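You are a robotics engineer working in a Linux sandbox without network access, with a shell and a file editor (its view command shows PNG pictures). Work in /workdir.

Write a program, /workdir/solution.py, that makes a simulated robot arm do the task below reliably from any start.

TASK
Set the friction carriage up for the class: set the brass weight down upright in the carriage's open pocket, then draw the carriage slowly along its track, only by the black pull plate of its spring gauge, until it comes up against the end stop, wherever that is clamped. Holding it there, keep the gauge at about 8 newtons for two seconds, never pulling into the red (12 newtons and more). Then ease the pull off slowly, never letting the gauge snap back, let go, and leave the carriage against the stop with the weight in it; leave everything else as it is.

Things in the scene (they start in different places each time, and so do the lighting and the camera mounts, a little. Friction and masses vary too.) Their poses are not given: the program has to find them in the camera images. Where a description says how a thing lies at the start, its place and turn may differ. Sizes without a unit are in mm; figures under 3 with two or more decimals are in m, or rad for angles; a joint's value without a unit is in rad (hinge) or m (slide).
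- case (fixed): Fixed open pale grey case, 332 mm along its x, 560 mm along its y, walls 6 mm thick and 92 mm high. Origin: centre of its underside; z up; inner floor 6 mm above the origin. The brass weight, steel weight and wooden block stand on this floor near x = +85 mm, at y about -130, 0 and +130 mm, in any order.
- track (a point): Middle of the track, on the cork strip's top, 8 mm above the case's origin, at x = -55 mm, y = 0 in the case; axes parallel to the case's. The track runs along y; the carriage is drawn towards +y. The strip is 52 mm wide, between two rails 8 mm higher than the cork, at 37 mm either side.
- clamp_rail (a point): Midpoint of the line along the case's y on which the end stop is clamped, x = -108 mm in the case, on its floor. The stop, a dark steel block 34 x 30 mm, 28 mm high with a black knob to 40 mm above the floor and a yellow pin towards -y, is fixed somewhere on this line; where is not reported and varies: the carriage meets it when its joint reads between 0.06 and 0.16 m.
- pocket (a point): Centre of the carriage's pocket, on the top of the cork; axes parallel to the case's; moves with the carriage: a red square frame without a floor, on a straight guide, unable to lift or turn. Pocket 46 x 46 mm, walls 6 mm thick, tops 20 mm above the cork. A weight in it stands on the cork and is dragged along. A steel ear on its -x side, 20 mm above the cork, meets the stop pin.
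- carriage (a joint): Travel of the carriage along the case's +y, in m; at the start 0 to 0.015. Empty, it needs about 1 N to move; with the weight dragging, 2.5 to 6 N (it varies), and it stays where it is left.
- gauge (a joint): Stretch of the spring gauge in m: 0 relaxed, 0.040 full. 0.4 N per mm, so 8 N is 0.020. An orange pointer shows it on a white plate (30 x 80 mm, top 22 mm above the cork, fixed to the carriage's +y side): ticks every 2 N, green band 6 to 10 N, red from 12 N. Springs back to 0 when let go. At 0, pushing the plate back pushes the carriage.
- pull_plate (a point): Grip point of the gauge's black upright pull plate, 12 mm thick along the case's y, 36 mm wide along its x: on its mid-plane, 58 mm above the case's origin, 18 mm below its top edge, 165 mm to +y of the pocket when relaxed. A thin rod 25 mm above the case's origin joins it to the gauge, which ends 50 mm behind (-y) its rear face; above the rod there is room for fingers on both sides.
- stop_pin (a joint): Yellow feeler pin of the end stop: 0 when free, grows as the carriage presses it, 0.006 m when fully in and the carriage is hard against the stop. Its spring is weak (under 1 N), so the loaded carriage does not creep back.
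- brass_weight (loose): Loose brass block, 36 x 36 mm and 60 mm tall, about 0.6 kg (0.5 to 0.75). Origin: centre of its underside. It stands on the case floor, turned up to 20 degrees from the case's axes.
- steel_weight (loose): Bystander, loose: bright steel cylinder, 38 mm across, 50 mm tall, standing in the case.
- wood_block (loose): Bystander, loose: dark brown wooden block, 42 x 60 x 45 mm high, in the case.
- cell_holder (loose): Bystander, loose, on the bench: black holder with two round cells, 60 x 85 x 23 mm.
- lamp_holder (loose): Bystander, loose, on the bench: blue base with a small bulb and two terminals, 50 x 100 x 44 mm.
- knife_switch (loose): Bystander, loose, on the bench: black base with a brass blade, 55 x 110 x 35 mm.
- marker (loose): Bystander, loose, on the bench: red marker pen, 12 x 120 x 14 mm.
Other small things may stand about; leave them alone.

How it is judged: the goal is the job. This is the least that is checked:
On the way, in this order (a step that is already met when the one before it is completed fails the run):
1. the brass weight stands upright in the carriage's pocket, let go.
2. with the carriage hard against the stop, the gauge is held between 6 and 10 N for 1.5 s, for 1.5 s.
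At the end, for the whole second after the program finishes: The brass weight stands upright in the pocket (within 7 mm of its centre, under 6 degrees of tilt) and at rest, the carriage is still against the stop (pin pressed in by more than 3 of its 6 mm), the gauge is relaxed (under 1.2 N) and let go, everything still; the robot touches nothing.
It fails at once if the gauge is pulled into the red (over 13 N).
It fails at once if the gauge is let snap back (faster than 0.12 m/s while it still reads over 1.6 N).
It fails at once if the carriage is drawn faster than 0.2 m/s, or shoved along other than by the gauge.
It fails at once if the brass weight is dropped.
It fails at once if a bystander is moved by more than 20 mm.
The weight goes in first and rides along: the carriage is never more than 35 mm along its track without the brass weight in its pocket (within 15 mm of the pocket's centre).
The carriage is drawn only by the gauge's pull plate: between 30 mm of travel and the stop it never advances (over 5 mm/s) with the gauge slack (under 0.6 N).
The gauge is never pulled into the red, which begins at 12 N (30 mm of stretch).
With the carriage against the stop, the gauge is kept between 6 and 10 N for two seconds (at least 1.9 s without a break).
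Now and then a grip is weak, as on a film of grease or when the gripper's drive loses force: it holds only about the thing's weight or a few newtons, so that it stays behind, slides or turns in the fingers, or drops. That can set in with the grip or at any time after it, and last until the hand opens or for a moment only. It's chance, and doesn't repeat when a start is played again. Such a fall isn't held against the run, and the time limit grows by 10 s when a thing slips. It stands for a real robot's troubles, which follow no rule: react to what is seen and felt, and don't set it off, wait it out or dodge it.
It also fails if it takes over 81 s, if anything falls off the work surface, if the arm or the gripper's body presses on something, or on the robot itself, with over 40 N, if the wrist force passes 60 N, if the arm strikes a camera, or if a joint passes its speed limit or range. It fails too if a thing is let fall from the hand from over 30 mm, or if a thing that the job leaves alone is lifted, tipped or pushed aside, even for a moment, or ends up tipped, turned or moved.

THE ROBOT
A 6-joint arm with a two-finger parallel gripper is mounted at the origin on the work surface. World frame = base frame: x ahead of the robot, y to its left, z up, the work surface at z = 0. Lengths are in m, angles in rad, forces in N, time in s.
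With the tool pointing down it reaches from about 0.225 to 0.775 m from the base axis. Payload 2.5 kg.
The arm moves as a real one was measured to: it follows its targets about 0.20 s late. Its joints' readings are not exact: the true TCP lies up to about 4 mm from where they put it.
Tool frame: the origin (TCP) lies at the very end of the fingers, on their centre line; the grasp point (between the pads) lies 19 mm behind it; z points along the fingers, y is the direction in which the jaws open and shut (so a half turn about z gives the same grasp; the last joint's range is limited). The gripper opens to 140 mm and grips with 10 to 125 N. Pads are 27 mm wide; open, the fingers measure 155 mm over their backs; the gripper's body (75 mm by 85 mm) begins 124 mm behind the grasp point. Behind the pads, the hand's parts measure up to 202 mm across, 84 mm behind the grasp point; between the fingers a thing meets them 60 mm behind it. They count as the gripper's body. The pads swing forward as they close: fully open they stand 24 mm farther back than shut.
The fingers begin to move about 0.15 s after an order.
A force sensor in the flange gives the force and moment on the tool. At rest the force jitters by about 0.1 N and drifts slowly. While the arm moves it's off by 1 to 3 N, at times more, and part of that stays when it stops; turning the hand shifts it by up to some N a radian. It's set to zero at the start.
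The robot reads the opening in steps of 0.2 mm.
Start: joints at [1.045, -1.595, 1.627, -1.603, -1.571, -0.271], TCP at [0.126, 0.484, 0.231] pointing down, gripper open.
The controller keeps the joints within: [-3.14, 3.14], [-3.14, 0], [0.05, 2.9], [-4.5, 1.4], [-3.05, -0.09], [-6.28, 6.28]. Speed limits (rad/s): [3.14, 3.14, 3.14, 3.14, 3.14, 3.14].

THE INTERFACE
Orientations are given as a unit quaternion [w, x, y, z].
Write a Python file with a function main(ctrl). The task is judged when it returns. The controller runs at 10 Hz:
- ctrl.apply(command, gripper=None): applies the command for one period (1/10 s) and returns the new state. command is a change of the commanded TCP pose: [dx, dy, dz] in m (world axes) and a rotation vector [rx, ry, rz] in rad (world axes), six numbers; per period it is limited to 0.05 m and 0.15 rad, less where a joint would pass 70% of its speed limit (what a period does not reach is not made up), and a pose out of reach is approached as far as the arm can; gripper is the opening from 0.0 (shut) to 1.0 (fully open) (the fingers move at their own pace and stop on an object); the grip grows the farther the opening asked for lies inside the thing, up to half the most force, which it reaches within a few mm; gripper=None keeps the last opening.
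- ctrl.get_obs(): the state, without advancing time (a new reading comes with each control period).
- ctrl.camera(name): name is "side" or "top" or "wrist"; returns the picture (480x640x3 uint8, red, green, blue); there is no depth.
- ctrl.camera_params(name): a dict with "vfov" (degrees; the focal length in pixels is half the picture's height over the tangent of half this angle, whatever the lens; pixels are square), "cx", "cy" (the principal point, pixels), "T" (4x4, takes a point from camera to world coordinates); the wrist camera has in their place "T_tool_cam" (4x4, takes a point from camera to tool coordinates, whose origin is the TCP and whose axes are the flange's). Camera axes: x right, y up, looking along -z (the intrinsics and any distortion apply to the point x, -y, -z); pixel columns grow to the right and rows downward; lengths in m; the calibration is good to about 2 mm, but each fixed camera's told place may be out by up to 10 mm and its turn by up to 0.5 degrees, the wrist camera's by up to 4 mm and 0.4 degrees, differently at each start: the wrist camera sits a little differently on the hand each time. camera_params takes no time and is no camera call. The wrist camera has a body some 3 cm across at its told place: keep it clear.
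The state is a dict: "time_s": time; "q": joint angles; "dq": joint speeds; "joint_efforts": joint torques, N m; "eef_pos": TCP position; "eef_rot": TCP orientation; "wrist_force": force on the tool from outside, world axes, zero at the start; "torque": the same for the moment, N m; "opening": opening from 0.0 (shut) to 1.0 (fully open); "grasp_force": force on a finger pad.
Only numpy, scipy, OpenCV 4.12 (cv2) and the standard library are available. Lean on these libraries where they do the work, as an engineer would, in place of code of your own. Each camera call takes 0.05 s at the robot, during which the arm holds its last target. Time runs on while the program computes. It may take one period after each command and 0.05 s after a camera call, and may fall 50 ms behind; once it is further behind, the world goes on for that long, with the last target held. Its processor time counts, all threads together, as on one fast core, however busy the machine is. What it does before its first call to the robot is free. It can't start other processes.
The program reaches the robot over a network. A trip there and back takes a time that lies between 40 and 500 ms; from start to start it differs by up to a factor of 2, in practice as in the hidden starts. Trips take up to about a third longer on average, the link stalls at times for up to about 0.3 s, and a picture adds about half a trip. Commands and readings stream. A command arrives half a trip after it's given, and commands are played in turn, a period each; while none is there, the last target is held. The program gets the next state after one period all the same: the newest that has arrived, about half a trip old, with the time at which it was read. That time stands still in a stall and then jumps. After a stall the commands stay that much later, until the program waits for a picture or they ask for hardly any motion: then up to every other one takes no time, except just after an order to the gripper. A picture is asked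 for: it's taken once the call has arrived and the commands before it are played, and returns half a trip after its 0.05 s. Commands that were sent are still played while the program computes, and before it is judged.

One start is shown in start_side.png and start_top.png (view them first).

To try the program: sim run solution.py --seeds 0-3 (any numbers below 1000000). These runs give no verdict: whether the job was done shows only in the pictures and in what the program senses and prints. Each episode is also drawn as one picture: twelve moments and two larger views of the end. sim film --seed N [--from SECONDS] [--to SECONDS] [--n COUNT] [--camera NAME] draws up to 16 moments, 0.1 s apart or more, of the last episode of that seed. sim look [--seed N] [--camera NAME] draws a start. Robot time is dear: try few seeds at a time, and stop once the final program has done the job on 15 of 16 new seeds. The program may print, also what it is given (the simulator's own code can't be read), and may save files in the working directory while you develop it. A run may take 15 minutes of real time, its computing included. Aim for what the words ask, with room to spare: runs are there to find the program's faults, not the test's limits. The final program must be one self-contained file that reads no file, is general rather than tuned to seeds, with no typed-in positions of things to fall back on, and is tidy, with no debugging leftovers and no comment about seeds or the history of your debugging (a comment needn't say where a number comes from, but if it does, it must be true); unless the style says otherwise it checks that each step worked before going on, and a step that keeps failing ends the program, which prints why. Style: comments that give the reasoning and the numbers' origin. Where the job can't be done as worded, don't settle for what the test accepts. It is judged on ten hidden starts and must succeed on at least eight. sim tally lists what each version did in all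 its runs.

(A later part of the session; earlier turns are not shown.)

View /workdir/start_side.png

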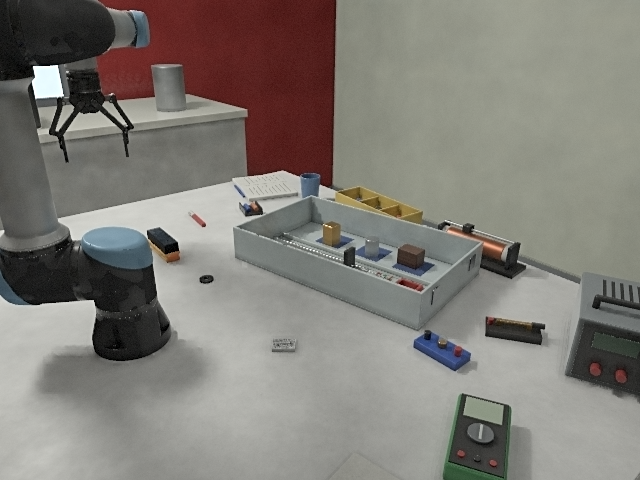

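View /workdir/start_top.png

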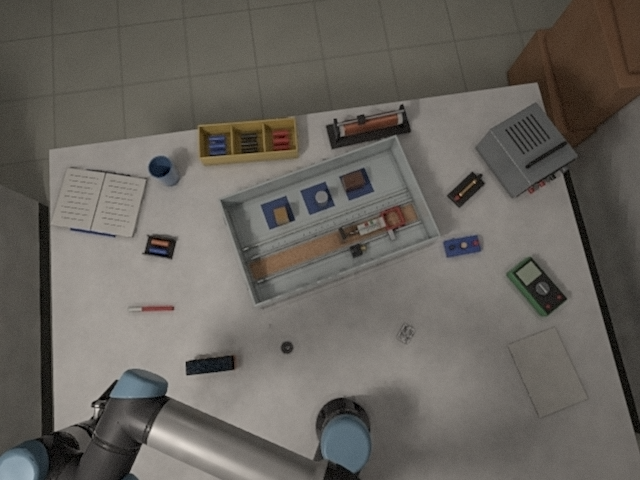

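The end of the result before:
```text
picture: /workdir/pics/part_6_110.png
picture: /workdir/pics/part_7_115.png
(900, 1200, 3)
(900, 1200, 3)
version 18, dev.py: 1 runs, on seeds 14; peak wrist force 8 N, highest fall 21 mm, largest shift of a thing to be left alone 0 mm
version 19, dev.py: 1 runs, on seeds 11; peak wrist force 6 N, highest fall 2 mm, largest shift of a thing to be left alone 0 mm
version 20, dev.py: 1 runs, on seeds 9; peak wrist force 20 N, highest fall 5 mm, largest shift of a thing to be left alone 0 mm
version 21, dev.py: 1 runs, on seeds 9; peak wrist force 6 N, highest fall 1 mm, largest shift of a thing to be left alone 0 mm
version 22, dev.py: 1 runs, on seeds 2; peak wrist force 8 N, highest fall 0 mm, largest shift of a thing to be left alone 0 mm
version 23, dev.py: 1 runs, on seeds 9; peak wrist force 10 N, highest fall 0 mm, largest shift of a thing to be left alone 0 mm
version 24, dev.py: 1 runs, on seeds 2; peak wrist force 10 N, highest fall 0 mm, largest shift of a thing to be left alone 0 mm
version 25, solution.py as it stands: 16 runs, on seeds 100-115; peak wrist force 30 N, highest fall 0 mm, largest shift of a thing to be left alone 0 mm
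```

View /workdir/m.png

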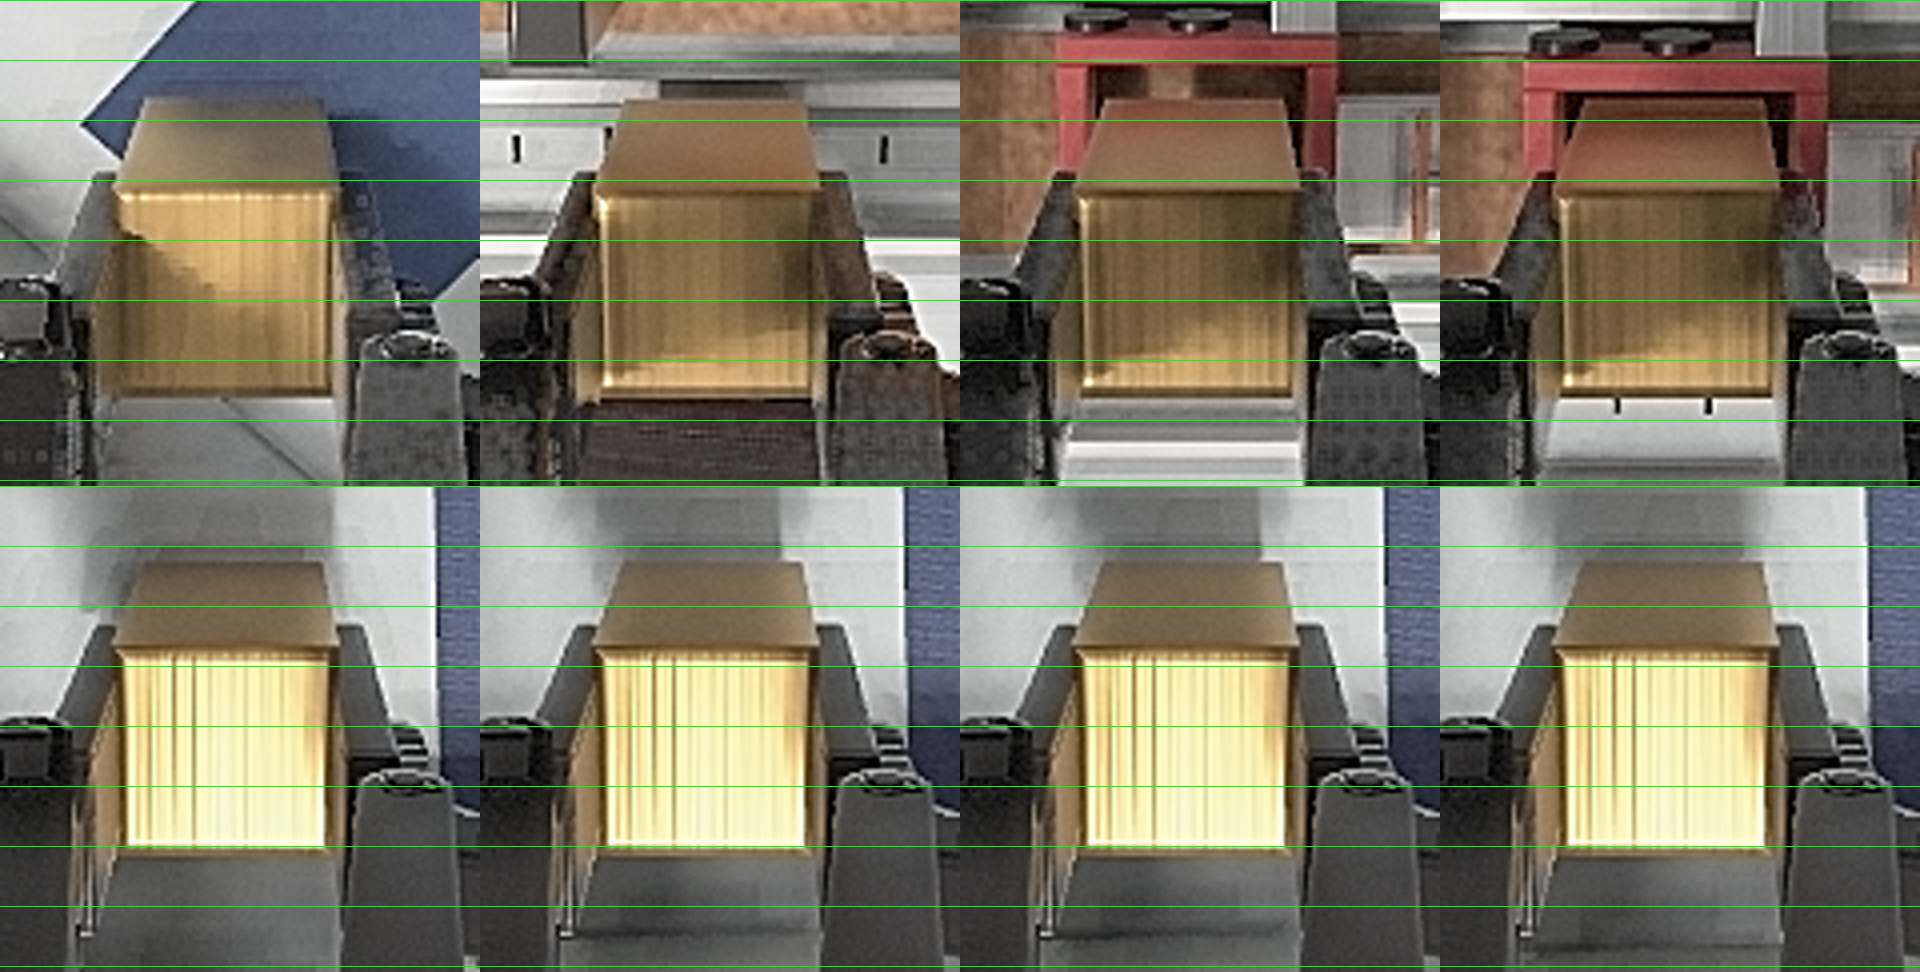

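```bash
cd /workdir && wc solution.py && sed -n 1,420p solution.py
```

```bash
cd /workdir && sed -n '421,$p' solution.py
```

```bash
cd /workdir && sim tally | tail -40
```

```text
  832  4842 37232 solution.py
"""Load the friction carriage with the brass weight and draw it to its stop.

The top camera finds the case; all finer measurements come from the wrist
camera, whose mount is first calibrated on the finger pads. Once the case is
found, everything is expressed in the case's frame. Units: m, rad, N, s.
"""
import contextlib
import itertools

import cv2
import numpy as np
from scipy.optimize import least_squares
from scipy.spatial.transform import Rotation

# Sizes from the task description; heights are above the case's underside.
INNER = np.array([0.160, 0.274])        # half extent of the case's floor
FLOOR_Z, CORK_Z, RIM_Z, DIAL_Z = 0.006, 0.008, 0.028, 0.030
TRACK_X, STOP_X, PIN_Z = -0.055, -0.108, 0.028
BRASS = np.array([0.036, 0.036, 0.060])
BRASS_TOP = BRASS * [1, 1, 0]
WOOD = np.array([0.042, 0.060, 0.045])
STEEL_RADIUS, STEEL_TOP = 0.019, 0.056
PLATE_THICKNESS, PLATE_WIDTH, PLATE_Y = 0.012, 0.036, 0.165
SPRING = 400.0                          # N/m
JAW_SPAN, PAD_RETREAT = 0.140, 0.024

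# Sizes measured in wrist pictures.
PAD = np.array([0.0257, 0.0064, 0.055])  # the plain part of a finger pad
CORK = np.array([0.052, 0.528, 0.0])
MAT = np.array([0.084, 0.084, 0.0])     # blue mats under the three loose things
MATS = [(0.090, y, FLOOR_Z) for y in (-0.130, 0.0, 0.130)]
RED_BAND = np.array([0.009, 0.0826])    # its middle, from the pocket's centre
ZERO_Y, POINTER_Z = 0.0464, 0.0335      # the scale's zero, from the pocket's centre
STOPPED_Y = -0.024                      # pocket's centre at the stop, from the free pin's tip

# The weight is carried along a lane between the pull plate and the bystanders. Below it are the
# near rail and a rib (18 mm high, found by touch), about 33 mm apart: if the 36 mm weight slips
# out here it should land on both. LANE_FOOT_Z lies between that and leaning into the gap.
LANE_X, LANE_FOOT_Z = -0.0015, 0.014

# Chosen grips. The weight is held by its top 30 mm, which leaves the fingertips 10 mm above
# the pocket's walls; on the pull plate they stay about 10 mm above the pointer's rod.
GRIP_DEPTH, PLATE_GRIP_Z = 0.030, 0.043
BRASS_GAP, PLATE_GAP = 0.054, 0.028     # open jaws: 8 to 9 mm of play on either side


class Failure(Exception):
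    """A step did not work but may be tried again; the message says why."""


class Halt(Exception):
    """The job cannot go on."""


# ---------------------------------------------------------------- geometry

def pose(position, yaw=0.0, lean=0.0):
    """Turned about z, then leaning towards +x."""
    matrix = np.eye(4)
    matrix[:3, :3] = Rotation.from_euler("zy", [yaw, lean]).as_matrix()
    matrix[:3, 3] = position
    return matrix


def transform(matrix, points):
    return np.asarray(points) @ matrix[:3, :3].T + matrix[:3, 3]


def box(size, centre, yaw=0.0, lean=0.0):
    """The eight corners of a box."""
    signs = np.array(list(itertools.product((-0.5, 0.5), repeat=3)))
    return transform(pose(centre, yaw, lean), signs * size)


def grid(xs, ys, z):
    x, y = np.meshgrid(xs, ys, indexing="ij")
    return np.stack([x, y, np.full_like(x, z)], axis=-1)


def wrap(angle, period):
    return (angle + period / 2) % period - period / 2


# ------------------------------------------------------------------ vision

class View:
    """A picture, split into colour channels, and the camera pose it was taken from."""

    def __init__(self, image, params, camera):
        self.camera = camera
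        self.focal = image.shape[0] / 2 / np.tan(np.radians(params["vfov"]) / 2)
        self.centre = np.array([params["cx"], params["cy"]])
        # Most of the scene is grey, which gives the colour of the light.
        rgb = cv2.GaussianBlur(image.astype(np.float32), (0, 0), 0.7)
        some = rgb[::8, ::8].reshape(-1, 3)
        level = some.mean(axis=1)
        grey = (np.ptp(some, axis=1) < 0.2 * level) & (level > 60) & (level < 235)
        tint = np.median(some[grey] / level[grey, None], axis=0)
        r, g, b = (channel / k for channel, k in zip(cv2.split(rgb), tint))
        # Ratios, so that shadows hardly show; the offset calms the noise in black parts.
        total = r + g + b + 30
        self.light = total / 765
        self.warm = (r - b) / total     # cork, wood, brass; blue is negative
        # Of warm things; measured: wood 0.3, cork 0.42, brass 0.54 to 0.64.
        self.hue = np.where(self.warm > 0.035, (g - b) / np.maximum(r - b, 1), 0)
        # Differences, which a white sheen does not change and whose edges blur does not shift.
        self.red = (r - g) / 255        # green is negative
        self.gold = (g - b - 0.6 * (r - g)) / 255
        self.restore_glare(rgb[..., 0] > 240)

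    def restore_glare(self, bleached):
        """Glare can bleach the weight's top; a bleached patch with a golden rim is still brass."""
        # The opening drops the thin, bright rails.
        patches = cv2.morphologyEx(bleached.astype(np.uint8), cv2.MORPH_OPEN,
                                   cv2.getStructuringElement(cv2.MORPH_ELLIPSE, (9, 9)))
        count, labels = cv2.connectedComponents(cv2.dilate(patches, np.ones((7, 7))))
        rims = np.where(bleached, 0, labels).ravel()
        golden = np.bincount(rims, self.gold.ravel(), count) > 0.04 * np.bincount(rims, minlength=count)
        golden[0] = False
        self.gold[cv2.dilate((golden[labels] & bleached).astype(np.uint8), np.ones((3, 3))) > 0] = 0.25

    def project(self, points):
        local = (points - self.camera[:3, 3]) @ self.camera[:3, :3]
        return self.centre + self.focal * local[..., :2] * [1, -1] / -local[..., 2:]

    def sample(self, channel, points):
        return lookup(channel, self.project(points))

    def blob(self, channel, least, x_range, y_range, z, step=0.0005):
        """Points of the plane at height z in the largest patch above half the channel's peak."""
        points = grid(np.arange(*x_range, step), np.arange(*y_range, step), z)
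        values = self.sample(channel.astype(np.float32), points)
        mask = (values > max(values.max() / 2, least)).astype(np.uint8)
        mask = cv2.morphologyEx(mask, cv2.MORPH_OPEN, np.ones((3, 3)))
        count, labels, stats, _ = cv2.connectedComponentsWithStats(mask)
        if count < 2:
            return np.empty((0, 3))
        return points[labels == 1 + np.argmax(stats[1:, cv2.CC_STAT_AREA])]

    def hull(self, corners):
        """Indices of the corners that make up a convex body's outline."""
        pixels = self.project(corners).astype(np.float32)
        return cv2.convexHull(pixels, returnPoints=False).ravel()


def lookup(channel, pixels):
    pixels = pixels.astype(np.float32)
    return cv2.remap(channel, pixels[..., 0], pixels[..., 1], cv2.INTER_LINEAR,
                     borderMode=cv2.BORDER_REPLICATE)


def fit_outline(view, channel, model, guess, contrast, reaches=(8, 4, 2.5)):
    """Fit convex bodies to the places where the channel falls off outwards.

    model(params) gives the bodies' corners. Edges are sought along the outline's
    normals, up to each of the reaches (pixels) in turn; a robust loss discounts
    hidden parts. Returns the parameters and the share of the outline that was found.
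    """
    params = np.array(guess, float)
    share = 0.0
    for reach in reaches:
        bodies = np.array(model(params))
        pixels = view.project(bodies.reshape(-1, 3))
        mixes, normals = [], []
        for k, corners in enumerate(bodies):
            ring = view.hull(corners) + k * len(corners)
            for i, j in zip(ring, np.roll(ring, -1)):
                along = pixels[j] - pixels[i]
                length = np.linalg.norm(along)
                for t in np.arange(2.0, length - 1.9, max(2.0, length / 60)) / length:
                    mix = np.zeros(len(pixels))
                    mix[[i, j]] = 1 - t, t
                    mixes.append(mix)
                    normals.append([along[1] / length, -along[0] / length])
        if len(mixes) < 12:
            return params, 0.0
        mixes, normals = np.array(mixes), np.array(normals)
        spots = mixes @ pixels
        offsets = np.arange(-reach - 1, reach + 1.01, 0.25)
        profiles = lookup(channel, spots[:, None] + offsets[:, None] * normals[:, None])
        drop = profiles[:, :-8] - profiles[:, 8:]         # over 2 pixels
        peak = drop.max(axis=1, keepdims=True)
        near = abs(np.arange(drop.shape[1]) - drop.argmax(axis=1)[:, None]) <= 6
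        weights = np.clip(drop - 0.6 * peak, 0, None) * near + 1e-9
        targets = (spots * normals).sum(axis=1) + weights @ offsets[4:-4] / weights.sum(axis=1)
        seen = peak[:, 0] > contrast
        if seen.sum() < 12:
            return params, 0.0

        def misses(change):
            outline = mixes @ view.project(np.reshape(model(params + change), (-1, 3)))
            return ((outline * normals).sum(axis=1) - targets)[seen]

        # The changes are small, so the misses are linear in them; that saves much time.
        base = misses(0.0)
        slope = np.transpose([(misses(e * 1e-5) - base) / 1e-5 for e in np.eye(len(params))])
        fit = least_squares(lambda change: base + slope @ change, np.zeros(len(params)),
                            lambda _: slope.copy(), loss="cauchy", f_scale=reach / 4,
                            x_scale=0.1, ftol=1e-4)
        if np.max(abs(slope @ fit.x)) > 4 * reach:
            return params, 0.0
        params, share = params + fit.x, np.sum(abs(fit.fun) < 1.0) / len(seen)
    return params, share


def best_fit(view, channel, model, starts, contrast, reaches=(8, 4, 2.5)):
    return max((fit_outline(view, channel, model, start, contrast, reaches) for start in starts),
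               key=lambda fit: fit[1])


def find_case(view):
    """Rough pose of the case: match the cork strip and the blue mats in the top view."""
    step = 0.004
    xs, ys = np.arange(0.15, 0.92, step), np.arange(-0.6, 0.6, step)
    scene = np.clip(view.sample(view.warm, grid(xs, ys, CORK_Z)), -0.18, 0.18)
    rows, columns = 45, 75
    patch = grid(np.arange(-rows, rows + 1) * step, np.arange(-columns, columns + 1) * step, 0.0)

    def match(yaw):
        local = transform(pose([0, 0, 0], -yaw), patch)[..., :2]
        template = np.all(abs(local - [TRACK_X, 0]) < CORK[:2] / 2, axis=-1).astype(np.float32)
        for mat in MATS:
            template -= np.all(abs(local - mat[:2]) < MAT[:2] / 2, axis=-1)
        _, score, _, (j, i) = cv2.minMaxLoc(cv2.matchTemplate(scene, template, cv2.TM_CCOEFF_NORMED))
        return score, xs[i + rows], ys[j + columns], yaw

    yaw = max(map(match, np.radians(np.arange(-60, 61, 6))))[3]
    score, x, y, yaw = max(map(match, yaw + np.radians(np.arange(-4, 5))))
    if score < 0.45:
        raise Failure("the top camera does not show the case")
    return pose([x, y, 0], yaw)


def fit_mount(view):
    """Correction of the wrist camera's told pose, from a tool-frame view of the open pads."""
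    pads = [box(PAD, [0, side * (JAW_SPAN + PAD[1]) / 2, -PAD_RETREAT - PAD[2] / 2])
            for side in (-1, 1)]

    def model(p):
        return [transform(pose(p[:3], p[3]), pad) for pad in pads]

    starts = itertools.product((-0.003, 0.003), (0.0,), (-0.006, -0.002, 0.002), (0.0,))
    params, share = best_fit(view, -view.light, model, starts, 0.04, (6, 3, 2))
    if share < 0.45:
        raise Failure("the finger pads are not to be seen in the wrist camera")
    return np.linalg.inv(pose(params[:3], params[3]))


def fit_case(view):
    """Correction of the case's frame from the outlines of the cork strip and the mats."""
    shapes = [box(CORK, [TRACK_X, 0, CORK_Z])] + [box(MAT, mat) for mat in MATS]

    def model(p):
        frame = pose(p[:3], p[3])
        return [transform(frame, shape) for shape in shapes]

    # The height is free too: the known sizes show the error of the arm's height reading.
    params, share = fit_outline(view, np.minimum(abs(view.warm), 0.15), model, np.zeros(4),
                                0.03, (18, 8, 4, 2.5))
    if share < 0.4:
        raise Failure("the wrist camera does not show the track where it should be")
    return pose(params[:3], params[3])


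def lean_of(top_x):
    """The lean of a weight whose foot is caught in the lane, from where its top is."""
    return np.arcsin(np.clip((top_x - LANE_X) / BRASS[2], -0.45, 0.45))


def find_brass(view, near=(0.0, 0.0), within=1.0, base=FLOOR_Z, leaning=False):
    """(x, y, yaw, width) of the brass weight standing at height base, and the share seen.

    Only the top face is used: the sides mirror their surroundings and lose their colour.
    The width is left free, as the rounded edges make it seem up to 3 mm less in some lights.
    """
    step, top = 0.002, base + BRASS[2]
    low = np.maximum(np.subtract(near[:2], within), -INNER)
    high = np.minimum(np.add(near[:2], within), INNER)
    points = grid(np.arange(low[0], high[0], step), np.arange(low[1], high[1], step), top)
    # The most golden disc of the weight's size; the cap keeps the small pin from winning.
    golden = np.clip(view.sample(view.gold / view.light, points), 0, 0.2)
    disc = cv2.getStructuringElement(cv2.MORPH_ELLIPSE, (19, 19))
    score = cv2.filter2D(golden, -1, disc / disc.sum(), borderType=cv2.BORDER_CONSTANT)
    x, y, _ = points.reshape(-1, 3)[score.argmax()]

    def face(x, y, yaw, width=BRASS[0]):
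        lean = lean_of(x) if leaning else 0.0
        return [box([width, width, 0], [x, y, base + BRASS[2] * np.cos(lean)], yaw, lean)]

    starts = [[x, y, turn * np.pi / 6] for turn in range(3)]
    rough, _ = best_fit(view, view.gold, lambda p: face(*p), starts, 0.012)
    return fit_outline(view, view.gold, lambda p: face(*p), [*rough, BRASS[0]], 0.012, (4, 2.5))


def lying_share(view, brass, base):
    """How well a long side, facing up, fits where the weight's top was taken to be."""
    z = base + BRASS[0]
    ray = np.append(brass[:2], base + BRASS[2]) - view.camera[:3, 3]
    spot = view.camera[:3, 3] + ray * (z - view.camera[2, 3]) / ray[2]

    def model(p):
        return [box([BRASS[2], BRASS[0], 0], p[:3], p[3])]

    starts = [[*(spot + shift * np.array([np.cos(yaw), np.sin(yaw), 0])), yaw]
              for yaw in brass[2] + np.array([0, np.pi / 2]) for shift in (-0.01, 0.0, 0.01)]
    return best_fit(view, view.gold, model, starts, 0.012)[1]


def slide_in_hand(view, hand):
    """How far the held weight is seen to have sunk in the fingers, good to about 5 mm."""
    def model(p):
        return [box(BRASS_TOP, [hand[0], hand[1], hand[2] + GRIP_DEPTH - p[0]], hand[3])]

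    (slide,), share = best_fit(view, view.gold, model, [[0.0], [0.01], [0.02]], 0.012, (4, 2.5))
    return slide if share > 0.3 else 0.0


def weight_in_pocket(view):
    """Whether the weight's top is over the pocket; on the rim, it would seem 3 mm too wide."""
    pocket = find_pocket(view)
    brass, share = find_brass(view, pocket, 0.06, CORK_Z)
    return share > 0.45 and np.max(abs(brass[:2] - pocket)) < 0.008 and brass[3] < BRASS[0] + 0.002


def find_wood(view):
    """(x, y, yaw) of the wooden block."""
    z = FLOOR_Z + WOOD[2] / 2
    patch = view.blob((view.warm > 0.035) & (view.hue < 0.42), 0.5,
                      (0.02, INNER[0]), (-INNER[1], INNER[1]), z, 0.002)
    if len(patch) < 200:
        raise Failure("the wooden block is not to be seen")
    starts = [[*patch.mean(axis=0)[:2], turn * np.pi / 6] for turn in range(6)]
    return best_fit(view, np.clip(view.warm, 0, 0.07), lambda p: [box(WOOD, [*p[:2], z], p[2])],
                    starts, 0.01)[0]


def find_steel(view, taken):
    """The steel weight is as grey as the case, so look for its round top instead."""
    step = 0.0015
    points = grid(np.arange(0.0, 0.17, step), np.arange(-0.27, 0.27, step), STEEL_TOP)
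    plan = np.log(view.sample(view.light, points))
    gradient = cv2.Sobel(plan, -1, 0, 1) + 1j * cv2.Sobel(plan, -1, 1, 0)
    # Doubling the angle drops the edge's sign; the offset lets faint edges count as well.
    field = gradient ** 2 / (abs(gradient) ** 2 + 0.1)
    span = np.arange(-16, 17) * step
    radial = span[:, None] + 1j * span
    ring = np.exp(2j * np.angle(radial) - ((abs(radial) - STEEL_RADIUS) / step) ** 2)
    score = (cv2.filter2D(field.real.copy(), -1, ring.real.copy())
             + cv2.filter2D(field.imag.copy(), -1, ring.imag.copy())) / abs(ring).sum()
    for spot in taken:
        score[np.linalg.norm(points[..., :2] - spot[:2], axis=-1) < 0.036] = 0
    if score.max() < 0.3:
        raise Failure("the steel weight is not to be seen")
    return points.reshape(-1, 3)[score.argmax(), :2]


def find_pocket(view):
    """(x, y) of the pocket, from the gauge's red band: neither weight nor pointer hides that.

    The green band next to it, the only green thing in the case, tells it from the red frame.
    """
    across = (TRACK_X - 0.002, TRACK_X + 0.018)
    green = view.blob(-view.red, 0.03, across, (-0.2, 0.12), DIAL_Z)
    if len(green) < 40:
        raise Failure("the gauge's green band is not to be seen")
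    y = green[:, 1].mean()
    red = view.blob(view.red, 0.03, across, (y + 0.004, y + 0.03), DIAL_Z)
    if len(red) < 250:
        raise Failure("the gauge's red band is not to be seen")
    return red.mean(axis=0)[:2] - RED_BAND


def read_gauge(view, pocket):
    """The pull in N: where the orange pointer stands on the scale."""
    stretch = np.arange(-0.006, 0.042, 0.00025)
    # The half of the dial with the ticks, away from the coloured bands.
    strip = grid(pocket[0] + np.arange(-0.010, -0.003, 0.001), pocket[1] + ZERO_Y + stretch, POINTER_Z)
    profile = view.sample(view.red, strip).mean(axis=0)
    profile -= np.median(profile)
    if profile.max() < 0.025:
        raise Failure("the gauge's pointer is not to be seen")
    return SPRING * np.average(stretch, weights=np.clip(profile - profile.max() / 2, 0, None))


def find_pin(view):
    """y of the tip of the stop's yellow pin."""
    pin = view.blob(view.gold, 0.05, (STOP_X - 0.012, STOP_X + 0.012), (-0.14, 0.06), PIN_Z)
    if len(pin) < 100:
        raise Failure("the stop's pin is not to be seen")
    return np.percentile(pin[:, 1], 2)


# --------------------------------------------------------------------- arm

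PERIOD = 0.1
DOWN = np.diag([-1.0, 1.0, -1.0, 1.0])  # the tool at turn 0, in the case's frame


class Arm:
    """Moves the downward-pointing hand and takes pictures, in the case's frame.

    A hand pose is (x, y, z, turn, lean); a waypoint may leave out the lean. At turn 0
    the jaws work along the track and the camera is on the stop's side, from where it
    sees gauge and stop together.
    """

    def __init__(self, ctrl):
        self.ctrl = ctrl
        self.state = ctrl.get_obs()
        self.lens = ctrl.camera_params("wrist")
        told = self.lens["T_tool_cam"]
        top = ctrl.camera_params("top")
        self.case = find_case(View(ctrl.camera("top"), top, top["T"]))
        self.mount = fit_mount(View(ctrl.camera("wrist"), self.lens, told)) @ told
        self.command = self.tool()      # commands are changes, so their sum is kept here

    def tool(self):
        """The measured TCP pose in the world."""
        matrix = pose(self.state["eef_pos"])
        matrix[:3, :3] = Rotation.from_quat(self.state["eef_rot"], scalar_first=True).as_matrix()
```

```text
        return matrix

    def in_case(self, tool):
        m = np.linalg.inv(self.case) @ tool @ DOWN
        return np.array([*m[:3, 3], np.arctan2(m[1, 0], m[1, 1]), np.arctan2(m[0, 2], m[2, 2])])

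    @property
    def target(self):
        return self.in_case(self.command)

    @property
    def hand(self):
        return self.in_case(self.tool())

    @property
    def gap(self):
        return self.state["opening"] * JAW_SPAN

    @property
    def force(self):
        return self.case[:3, :3].T @ self.state["wrist_force"]

    def step(self, hand=None, gap=None):
        goal = self.command if hand is None else self.case @ pose(hand[:3], *hand[3:]) @ DOWN
        turn = Rotation.from_matrix(goal[:3, :3] @ self.command[:3, :3].T).as_rotvec()
        self.state = self.ctrl.apply(np.append(goal[:3, 3] - self.command[:3, 3], turn),
                                     None if gap is None else gap / JAW_SPAN)
        self.command = goal

    def path(self, waypoints, speed, acceleration):
        """One pose per period along straight legs, easing in and out."""
        points = np.array([np.append(point, 0)[:5] for point in (self.target, *waypoints)])
        # A radian counts as 0.25 m: at the top speed used that is 0.14 rad a period.
        legs = np.linalg.norm(np.diff(points, axis=0) * [1, 1, 1, 0.25, 0.25], axis=1)
        marks = np.cumsum(np.append(0, legs))
        speed = min(speed, np.sqrt(marks[-1] * acceleration) + 1e-6)
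        cruise = np.ones(max(1, int(np.ceil(marks[-1] / speed / PERIOD))))
        ramp = np.ones(max(1, int(np.ceil(speed / acceleration / PERIOD))))
        progress = np.cumsum(np.convolve(cruise, ramp))
        return np.transpose([np.interp(progress / progress[-1] * marks[-1], marks, c) for c in points.T])

    def move(self, *waypoints, speed=0.25, acceleration=0.6, gap=None, watch=lambda: None):
        """Follow the waypoints; watch() runs every period and may raise to break off."""
        for hand in self.path(waypoints, speed, acceleration):
            self.step(hand, gap)
            watch()

    def shift(self, y=0.0, z=0.0, **options):
        self.move(self.target + [0, y, z, 0, 0], **options)

    def rise(self, z):
        self.shift(z=max(z - self.target[2], 0.0), speed=0.15)

    def creep(self, lead):
        """One period downwards, with the target no more than lead below the reading.

        That bounds the force of a contact (12 N per mm) however late the readings come.
        """
        drop = np.clip(self.target[2] - self.hand[2] + lead, 0.0001, 0.0015)
        self.step(self.target - [0, 0, drop, 0, 0])

    def at_rest(self):
        """The arm gives about 1 mm per 12 N, so under load it rests a little off its target."""
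        return (np.linalg.norm(self.hand[:3] - self.target[:3]) < 0.003
                and np.max(abs(self.state["dq"])) < 0.012)

    def settle(self):
        """Wait until the readings, which come late, show the hand resting at its target."""
        for _ in range(25):
            if self.at_rest():
                return
            self.step()
        raise Failure("the hand does not reach its target")

    def rest_force(self, periods=3):
        """The force reading at rest. It drifts with motion, so only changes from it are used."""
        readings = []
        for _ in range(periods):
            self.step()
            readings.append(self.force)
        return np.mean(readings, axis=0)

    def jaws(self, gap, start=None, speed=0.05):
        """Run the fingers to a gap at a set speed, which the gripper itself does not offer."""
        start = self.gap if start is None else start
        for value in np.linspace(start, gap, 2 + int(abs(gap - start) / speed / PERIOD))[1:]:
            self.step(gap=value)

    def wait_until(self, done):
        """True once done() holds; gives up after the longest delay of link and gripper."""
        for _ in range(15):
            if done():
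                return True
            self.step()
        return False

    def look(self, pause=4):
        """A wrist picture with the hand at rest; the pause covers the arm's lag."""
        for _ in range(pause):
            self.step()
        image = self.ctrl.camera("wrist")
        self.state = self.ctrl.get_obs()
        if not self.at_rest():
            self.settle()
            image = self.ctrl.camera("wrist")
            self.state = self.ctrl.get_obs()
        return View(image, self.lens, np.linalg.inv(self.case) @ self.tool() @ self.mount)


# ------------------------------------------------------- loading the weight

SAFE_Z = 0.115          # fingertips clear the case's 92 mm walls
ABOVE = BRASS[2] - GRIP_DEPTH           # the hand over the held weight's underside
# The weight is carried low, so that a slip is only a short fall.
LIFT = 0.023                            # in the lane, 11 mm over the rib
CROSSING_Z = RIM_Z + 0.014 + ABOVE      # 14 mm over the pocket's walls


def survey(arm):
    """Look at the whole case from above, fingers shut out of the way, and refine its frame."""
    arm.move([0.095, 0.0, 0.25, 0.0], speed=0.35, gap=0.0)
    view = arm.look()
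    correction = fit_case(view)
    arm.case = arm.case @ correction
    view.camera = np.linalg.inv(correction) @ view.camera
    return view


def footprints(view, brass, pocket):
    """Outlines of the tall things in the case: the two bystanders and the pull plate."""
    wood = find_wood(view)
    steel = find_steel(view, [brass, wood])
    angles = np.linspace(0, 2 * np.pi, 24, endpoint=False)
    shapes = [box(WOOD, [*wood[:2], 0], wood[2])[:, :2],
              box([PLATE_WIDTH, PLATE_THICKNESS, 0], [pocket[0], pocket[1] + PLATE_Y, 0])[:, :2],
              steel + STEEL_RADIUS * np.transpose([np.cos(angles), np.sin(angles)])]
    return [cv2.convexHull(shape.astype(np.float32)) for shape in shapes]


def clearance(points, obstacles):
    return min(-cv2.pointPolygonTest(shape, point, True) for shape in obstacles for point in points)


def finger_room(brass, turn, obstacles):
    """The least distance of the fingers, round the weight at this turn, from anything else."""
    def hand_part(beyond):
        out = BRASS_GAP / 2 + beyond
        part = grid(np.linspace(-0.0135, 0.0135, 5), np.linspace(-out, out, 9), 0.0)
        return transform(pose([*brass[:2], 0], turn), part).reshape(-1, 3)[:, :2]

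    # The knuckles stand out 31 mm from the pads' faces, but pass just above the walls' tops,
    # so they may overhang a little.
    pads, knuckles = hand_part(0.009), hand_part(0.031)
    return min(clearance(pads, obstacles), np.min(INNER - abs(pads)),
               np.min(INNER - abs(knuckles)) + 0.015)


def grip_turn(brass, obstacles):
    """The smaller turn that fits a pair of faces, unless it is tight and the other is better."""
    small = wrap(brass[2], np.pi / 2)
    turns = small, small - np.copysign(np.pi / 2, small)
    return max(turns, key=lambda turn: min(finger_room(brass, turn, obstacles), 0.015))


def reach_for_weight(arm, brass, pocket, obstacles):
    """Put the open fingers round the weight, in its place or where it has slipped to."""
    astray = brass[0] < LANE_X + BRASS[0]
    on_rim = np.max(abs(brass[:2] - pocket)) < 0.025
    in_lane = abs(brass[0] - LANE_X) < BRASS[0] and not on_rim
    base = RIM_Z if on_rim else LANE_FOOT_Z if in_lane else FLOOR_Z
    turn = 0.0 if in_lane else grip_turn(brass, obstacles)
    arm.move([*brass[:2], SAFE_Z, turn], gap=0.075)
    view = arm.look()
    brass, share = find_brass(view, brass, 0.06, base, leaning=in_lane)
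    if share < 0.5 or (share < 0.8 and lying_share(view, brass, base) > share):
        raise Failure("the brass weight is not seen to stand on its foot")
    turn += wrap(brass[2] - turn, np.pi / 2)
    if finger_room(brass, turn, obstacles) < 0.002:
        raise Failure("there is no room for the fingers beside the brass weight")
    lean = lean_of(brass[0]) if in_lane else 0.0
    x, y, z = brass[0] - GRIP_DEPTH * np.sin(lean), brass[1], base + ABOVE * np.cos(lean)
    before = arm.force

    def unobstructed():
        if arm.force[2] - before[2] > 10:
            raise Failure("the fingers met something on the way down")

    if astray:      # its pose is less sure, so feel the way down beside it
        arm.move([x, y, SAFE_Z, turn, lean], [x, y, z + 0.04, turn, lean], speed=0.1, gap=BRASS_GAP)
        while arm.target[2] > z:
            arm.creep(0.003)
            unobstructed()
    else:
        arm.move([x, y, 0.1, turn], [x, y, z, turn], speed=0.07, gap=BRASS_GAP, watch=unobstructed)
    arm.settle()


def carried(arm, empty):
    """How much of the weight (5 to 7.5 N) hangs on the hand, given the empty hand's reading."""
    return empty[2] - arm.force[2]


def lower(arm, empty, expected):
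    """Lower the weight until something else carries it, expected at that hand height."""
    while carried(arm, empty) > 1.5:
        if arm.target[2] < expected - 0.012:
            raise Failure("the weight does not touch down where it should")
        arm.creep(0.003 if arm.hand[2] > expected + 0.004 else 0.0008)
    arm.shift(z=arm.hand[2] - arm.target[2])
    arm.rest_force()


def transfer(arm, pocket, obstacles):
    """Close the fingers on the weight, carry it to the pocket and set it down."""
    x, y, grip_z, turn, lean = arm.target
    empty = arm.rest_force()
    arm.jaws(BRASS[0] - 0.008, speed=0.06)
    if not arm.wait_until(lambda: arm.state["grasp_force"] > 30) or abs(arm.gap - BRASS[0]) > 0.005:
        raise Failure("the fingers have no firm hold of the brass weight")

    # If a neighbour is too close to the way, the weight goes over it instead.
    line = np.vstack([np.linspace([x, y], [LANE_X, y]), np.linspace([LANE_X, y], [LANE_X, pocket[1]])])
    roomy = clearance(line, obstacles) > np.hypot(*BRASS[:2]) / 2 + 0.005
    lane = grip_z + LIFT if roomy else ABOVE + STEEL_TOP + 0.01
    crossing = max(lane, CROSSING_Z)

    # First a trial lift, over the spot where a slip does no harm.
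    arm.move([x, y, lane, turn, lean], [x, y, lane, turn], speed=0.08)
    slide = slide_in_hand(arm.look(), arm.hand)
    weight, gap = carried(arm, empty), arm.gap
    if weight < 3.5 or slide > 0.010:
        lower(arm, empty, grip_z)
        raise Failure("the brass weight slid in the fingers")

    def slipped():
        """A weak grip still bears some load; the pads also close up as the weight slides out."""
        return carried(arm, empty) < 0.7 * weight or arm.gap < gap - 0.0007

    def still_held():
        if slipped():
            arm.settle()                # readings in motion are rough, so make sure at rest
            if slipped():
                lower(arm, empty, ABOVE + FLOOR_Z)
                raise Failure("the brass weight slipped on the way")

    # The hand turns first: with the jaws along the lane, a weight that sinks onto the rails
    # is pushed along by one pad, not tipped, until the hand has stopped. The pocket is
    # approached across the track, the one way in which a touch cannot shove the carriage.
    arm.move([x, y, lane, 0], [LANE_X, y, lane, 0], [LANE_X, pocket[1], lane, 0],
             [LANE_X, pocket[1], crossing, 0], [*pocket, crossing, 0], speed=0.18, watch=still_held)
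    set_down(arm, empty, pocket)


def set_down(arm, empty, pocket):
    """Lower the weight from over the pocket until it stands on the cork."""
    with contextlib.suppress(Failure):  # the survey's figure, good to 2 mm, would also do
        pocket = find_pocket(arm.look())
    x, y = pocket - (arm.hand - arm.target)[:2]         # allow for the arm's sag
    seated, z = ABOVE + CORK_Z, arm.target[2]
    # The jaws centre the weight along the track, but it can shift or tilt across it.
    for aside in (0.0, -0.004, 0.004):
        arm.rise(z)
        arm.move([x + aside, y, z, 0])
        arm.settle()
        lower(arm, empty, seated)
        # An early touch means that it has slid down in the fingers, or is on the rim.
        if arm.hand[2] < seated + 0.008 or weight_in_pocket(arm.look()):
            return
        z = arm.target[2] + 0.005
    raise Failure("the brass weight catches on the pocket's rim")


def load(arm):
    """Get the weight into the pocket; returns the view from above the pull plate."""
    view = survey(arm)
    pocket = find_pocket(view)
    brass, _ = find_brass(view)
    # After a slip over the pocket, it may be in there already.
    if np.linalg.norm(brass[:2] - pocket) > 0.02 or not weight_in_pocket(view):
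        obstacles = footprints(view, brass, pocket)
        try:
            reach_for_weight(arm, brass, pocket, obstacles)
            transfer(arm, pocket, obstacles)
        finally:
            arm.jaws(max(BRASS_GAP, arm.gap))
            arm.wait_until(lambda: arm.gap > BRASS_GAP - 0.008)
            arm.rise(SAFE_Z)
    arm.move([pocket[0], pocket[1] + PLATE_Y, SAFE_Z, 0], gap=PLATE_GAP)
    view = arm.look()
    if not weight_in_pocket(view):
        raise Failure("the brass weight does not stand in the pocket")
    return view


# ----------------------------------------------------- drawing the carriage

HOLD_PULL, HOLD_TIME = 8.0, 2.2
SLACK_PULL = 0.6        # not quite zero, where the plate would push the carriage off the stop


def inspect(arm):
    """The pocket's place along the track, and the gauge's reading."""
    view = arm.look()
    pocket = find_pocket(view)
    return pocket[1], read_gauge(view, pocket)


def reach_for_plate(arm):
    """Put the open fingers on either side of the plate of the relaxed gauge."""
    x, y = find_pocket(arm.look(pause=0))
    # 1 mm ahead: any error then stretches the gauge a little and does not shove the carriage.
    y += PLATE_Y + 0.001
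    arm.move([x, y, 0.1, 0], [x, y, PLATE_GRIP_Z, 0], speed=0.08)
    arm.settle()


def pull_and_hold(arm, stop):
    """Grip the plate, draw the carriage until the pocket is at y = stop, and hold the pull there."""
    rest = arm.rest_force()
    # Closing 2 mm into the plate gives about 30 N: firm, yet able to yield sideways.
    arm.jaws(PLATE_THICKNESS + 0.004)
    arm.jaws(PLATE_THICKNESS - 0.002, PLATE_THICKNESS + 0.004, speed=0.012)
    if not arm.wait_until(lambda: arm.state["grasp_force"] > 20):
        raise Failure("the fingers have no firm hold of the pull plate")

    def guard():
        force = arm.force - rest
        if abs(arm.gap - PLATE_THICKNESS) > 0.003 or arm.state["grasp_force"] < 10:
            raise Failure("the grip on the pull plate gives way")
        if -force[1] > 11.5 or np.hypot(force[0], force[2]) > 25:
            raise Failure(f"unexpected force on the hand: {np.round(force, 1)} N")

    # The force sensor is off by up to 3 N, too much for a band of +-2 N, so the travel is
    # planned from pictures, in legs that end short of the goal and get slower.
    y, pull = inspect(arm)
    for short, speed in ((0.020, 0.025), (0.003, 0.012)):
        travel = stop - y + (HOLD_PULL - pull) / SPRING - short
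        if travel > 0:
            arm.shift(y=travel, speed=speed, acceleration=0.05, watch=guard)
            y, pull = inspect(arm)
    for _ in range(6):
        if abs(pull - HOLD_PULL) > 0.4:
            arm.shift(y=(HOLD_PULL - pull) / SPRING, speed=0.01, watch=guard)
            y, pull = inspect(arm)
            continue
        # Drag and pin together take under 7 N, so only the stop should hold against this pull.
        if abs(y - stop) > 0.005:
            raise Failure("the carriage is stuck away from the stop")
        start, before = arm.state["time_s"], y
        while arm.state["time_s"] < start + HOLD_TIME:
            arm.step()
            guard()
        y, pull = inspect(arm)
        if abs(pull - HOLD_PULL) < 1 and abs(y - before) < 0.001:
            print(f"Held {pull:.1f} N against the stop.")
            return y
    raise Failure("the gauge does not stay at 8 N")


def ease_off(arm):
    """Take the pull back slowly to next to nothing, then let go of the plate and rise."""
    for _ in range(6):
        _, pull = persist(inspect, arm)
        if pull < SLACK_PULL + 0.4:
            break
        # Fingers that were forced apart close again on the way, which takes travel too.
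        forced = max(arm.gap - PLATE_THICKNESS, 0) / 2
        arm.shift(y=(SLACK_PULL - pull) / SPRING - forced, speed=0.012, acceleration=0.05)
    else:
        raise Halt("the gauge does not relax, so the plate cannot be let go")
    # Slowly at first, so that the plate follows the rear finger and does not snap.
    loose = arm.gap + 0.007
    arm.jaws(loose, speed=0.015)
    arm.jaws(max(PLATE_GAP, loose), loose)
    arm.wait_until(lambda: arm.gap > PLATE_GAP - 0.004)
    arm.rise(SAFE_Z)


def draw(arm, stop):
    """Draw, hold and let go; starts and ends above the pull plate."""
    reach_for_plate(arm)
    try:
        held_at = pull_and_hold(arm, stop)
    finally:
        ease_off(arm)
    view = arm.look()
    pocket = find_pocket(view)
    if pocket[1] < held_at - 0.002:
        raise Failure("the carriage has left the stop")
    return view


def persist(step, *arguments, tries=3):
    """Repeat a step until it works; a step that fails leaves things fit for another try."""
    for _ in range(tries):
        try:
            return step(*arguments)
        except Failure as reason:
            print(f"{step.__name__}: {reason}.")
    raise Halt(f"{step.__name__} failed {tries} times")


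def main(ctrl):
    try:
        arm = persist(Arm, ctrl)
        view = persist(load, arm, tries=4)
        view = persist(draw, arm, find_pin(view) + STOPPED_Y)
        if not weight_in_pocket(view) or read_gauge(view, find_pocket(view)) > 1.0:
            raise Halt("at the end, the weight or the gauge is not as it should be")
        print("Done: the loaded carriage rests against the stop with the gauge relaxed.")
    except (Failure, Halt) as reason:
        print(f"Stopped: {reason}.")
```

```text
versions 1-13: 36 runs
version 14, dev.py: 1 runs, on seeds 12; peak wrist force 14 N, highest fall 3 mm, largest shift of a thing to be left alone 0 mm
version 15, dev.py: 1 runs, on seeds 13; peak wrist force 8 N, highest fall 0 mm, largest shift of a thing to be left alone 0 mm
version 16, dev.py: 1 runs, on seeds 11; peak wrist force 19 N, highest fall 1 mm, largest shift of a thing to be left alone 0 mm
version 17, dev.py: 1 runs, on seeds 12; peak wrist force 15 N, highest fall 0 mm, largest shift of a thing to be left alone 0 mm
version 18, dev.py: 1 runs, on seeds 14; peak wrist force 8 N, highest fall 21 mm, largest shift of a thing to be left alone 0 mm
version 19, dev.py: 1 runs, on seeds 11; peak wrist force 6 N, highest fall 2 mm, largest shift of a thing to be left alone 0 mm
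version 20, dev.py: 1 runs, on seeds 9; peak wrist force 20 N, highest fall 5 mm, largest shift of a thing to be left alone 0 mm
version 21, dev.py: 1 runs, on seeds 9; peak wrist force 6 N, highest fall 1 mm, largest shift of a thing to be left alone 0 mm
version 22, dev.py: 1 runs, on seeds 2; peak wrist force 8 N, highest fall 0 mm, largest shift of a thing to be left alone 0 mm
version 23, dev.py: 1 runs, on seeds 9; peak wrist force 10 N, highest fall 0 mm, largest shift of a thing to be left alone 0 mm
version 24, dev.py: 1 runs, on seeds 2; peak wrist force 10 N, highest fall 0 mm, largest shift of a thing to be left alone 0 mm
version 25, solution.py as it stands: 16 runs, on seeds 100-115; peak wrist force 30 N, highest fall 0 mm, largest shift of a thing to be left alone 0 mm
```

```bash
cd /workdir && cp solution.py /tmp/tested.py && python3 - <<'E'
s=open('solution.py').read()
old='"""How far the held weight is seen to have sunk in the fingers, good to about 5 mm."""'
new='"""How far the held weight seems to have sunk in the fingers; glare can exaggerate it."""'
assert s.count(old)==1
open('solution.py','w').write(s.replace(old,new))
import ast
def code(p):
    t=ast.parse(open(p).read())
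    for n in ast.walk(t):
        if isinstance(n,ast.FunctionDef) and ast.get_docstring(n): n.body=n.body[1:]
    return ast.dump(t)
print("code identical:",code('solution.py')==code('/tmp/tested.py'))
E
diff /tmp/tested.py solution.py; sim tally | tail -2
```

```text
code identical: True
310c310
<     """How far the held weight is seen to have sunk in the fingers, good to about 5 mm."""
---
>     """How far the held weight seems to have sunk in the fingers; glare can exaggerate it."""
version 25, solution.py: 16 runs, on seeds 100-115; peak wrist force 30 N, highest fall 0 mm, largest shift of a thing to be left alone 0 mm
The program as it stands hasn't run.
```

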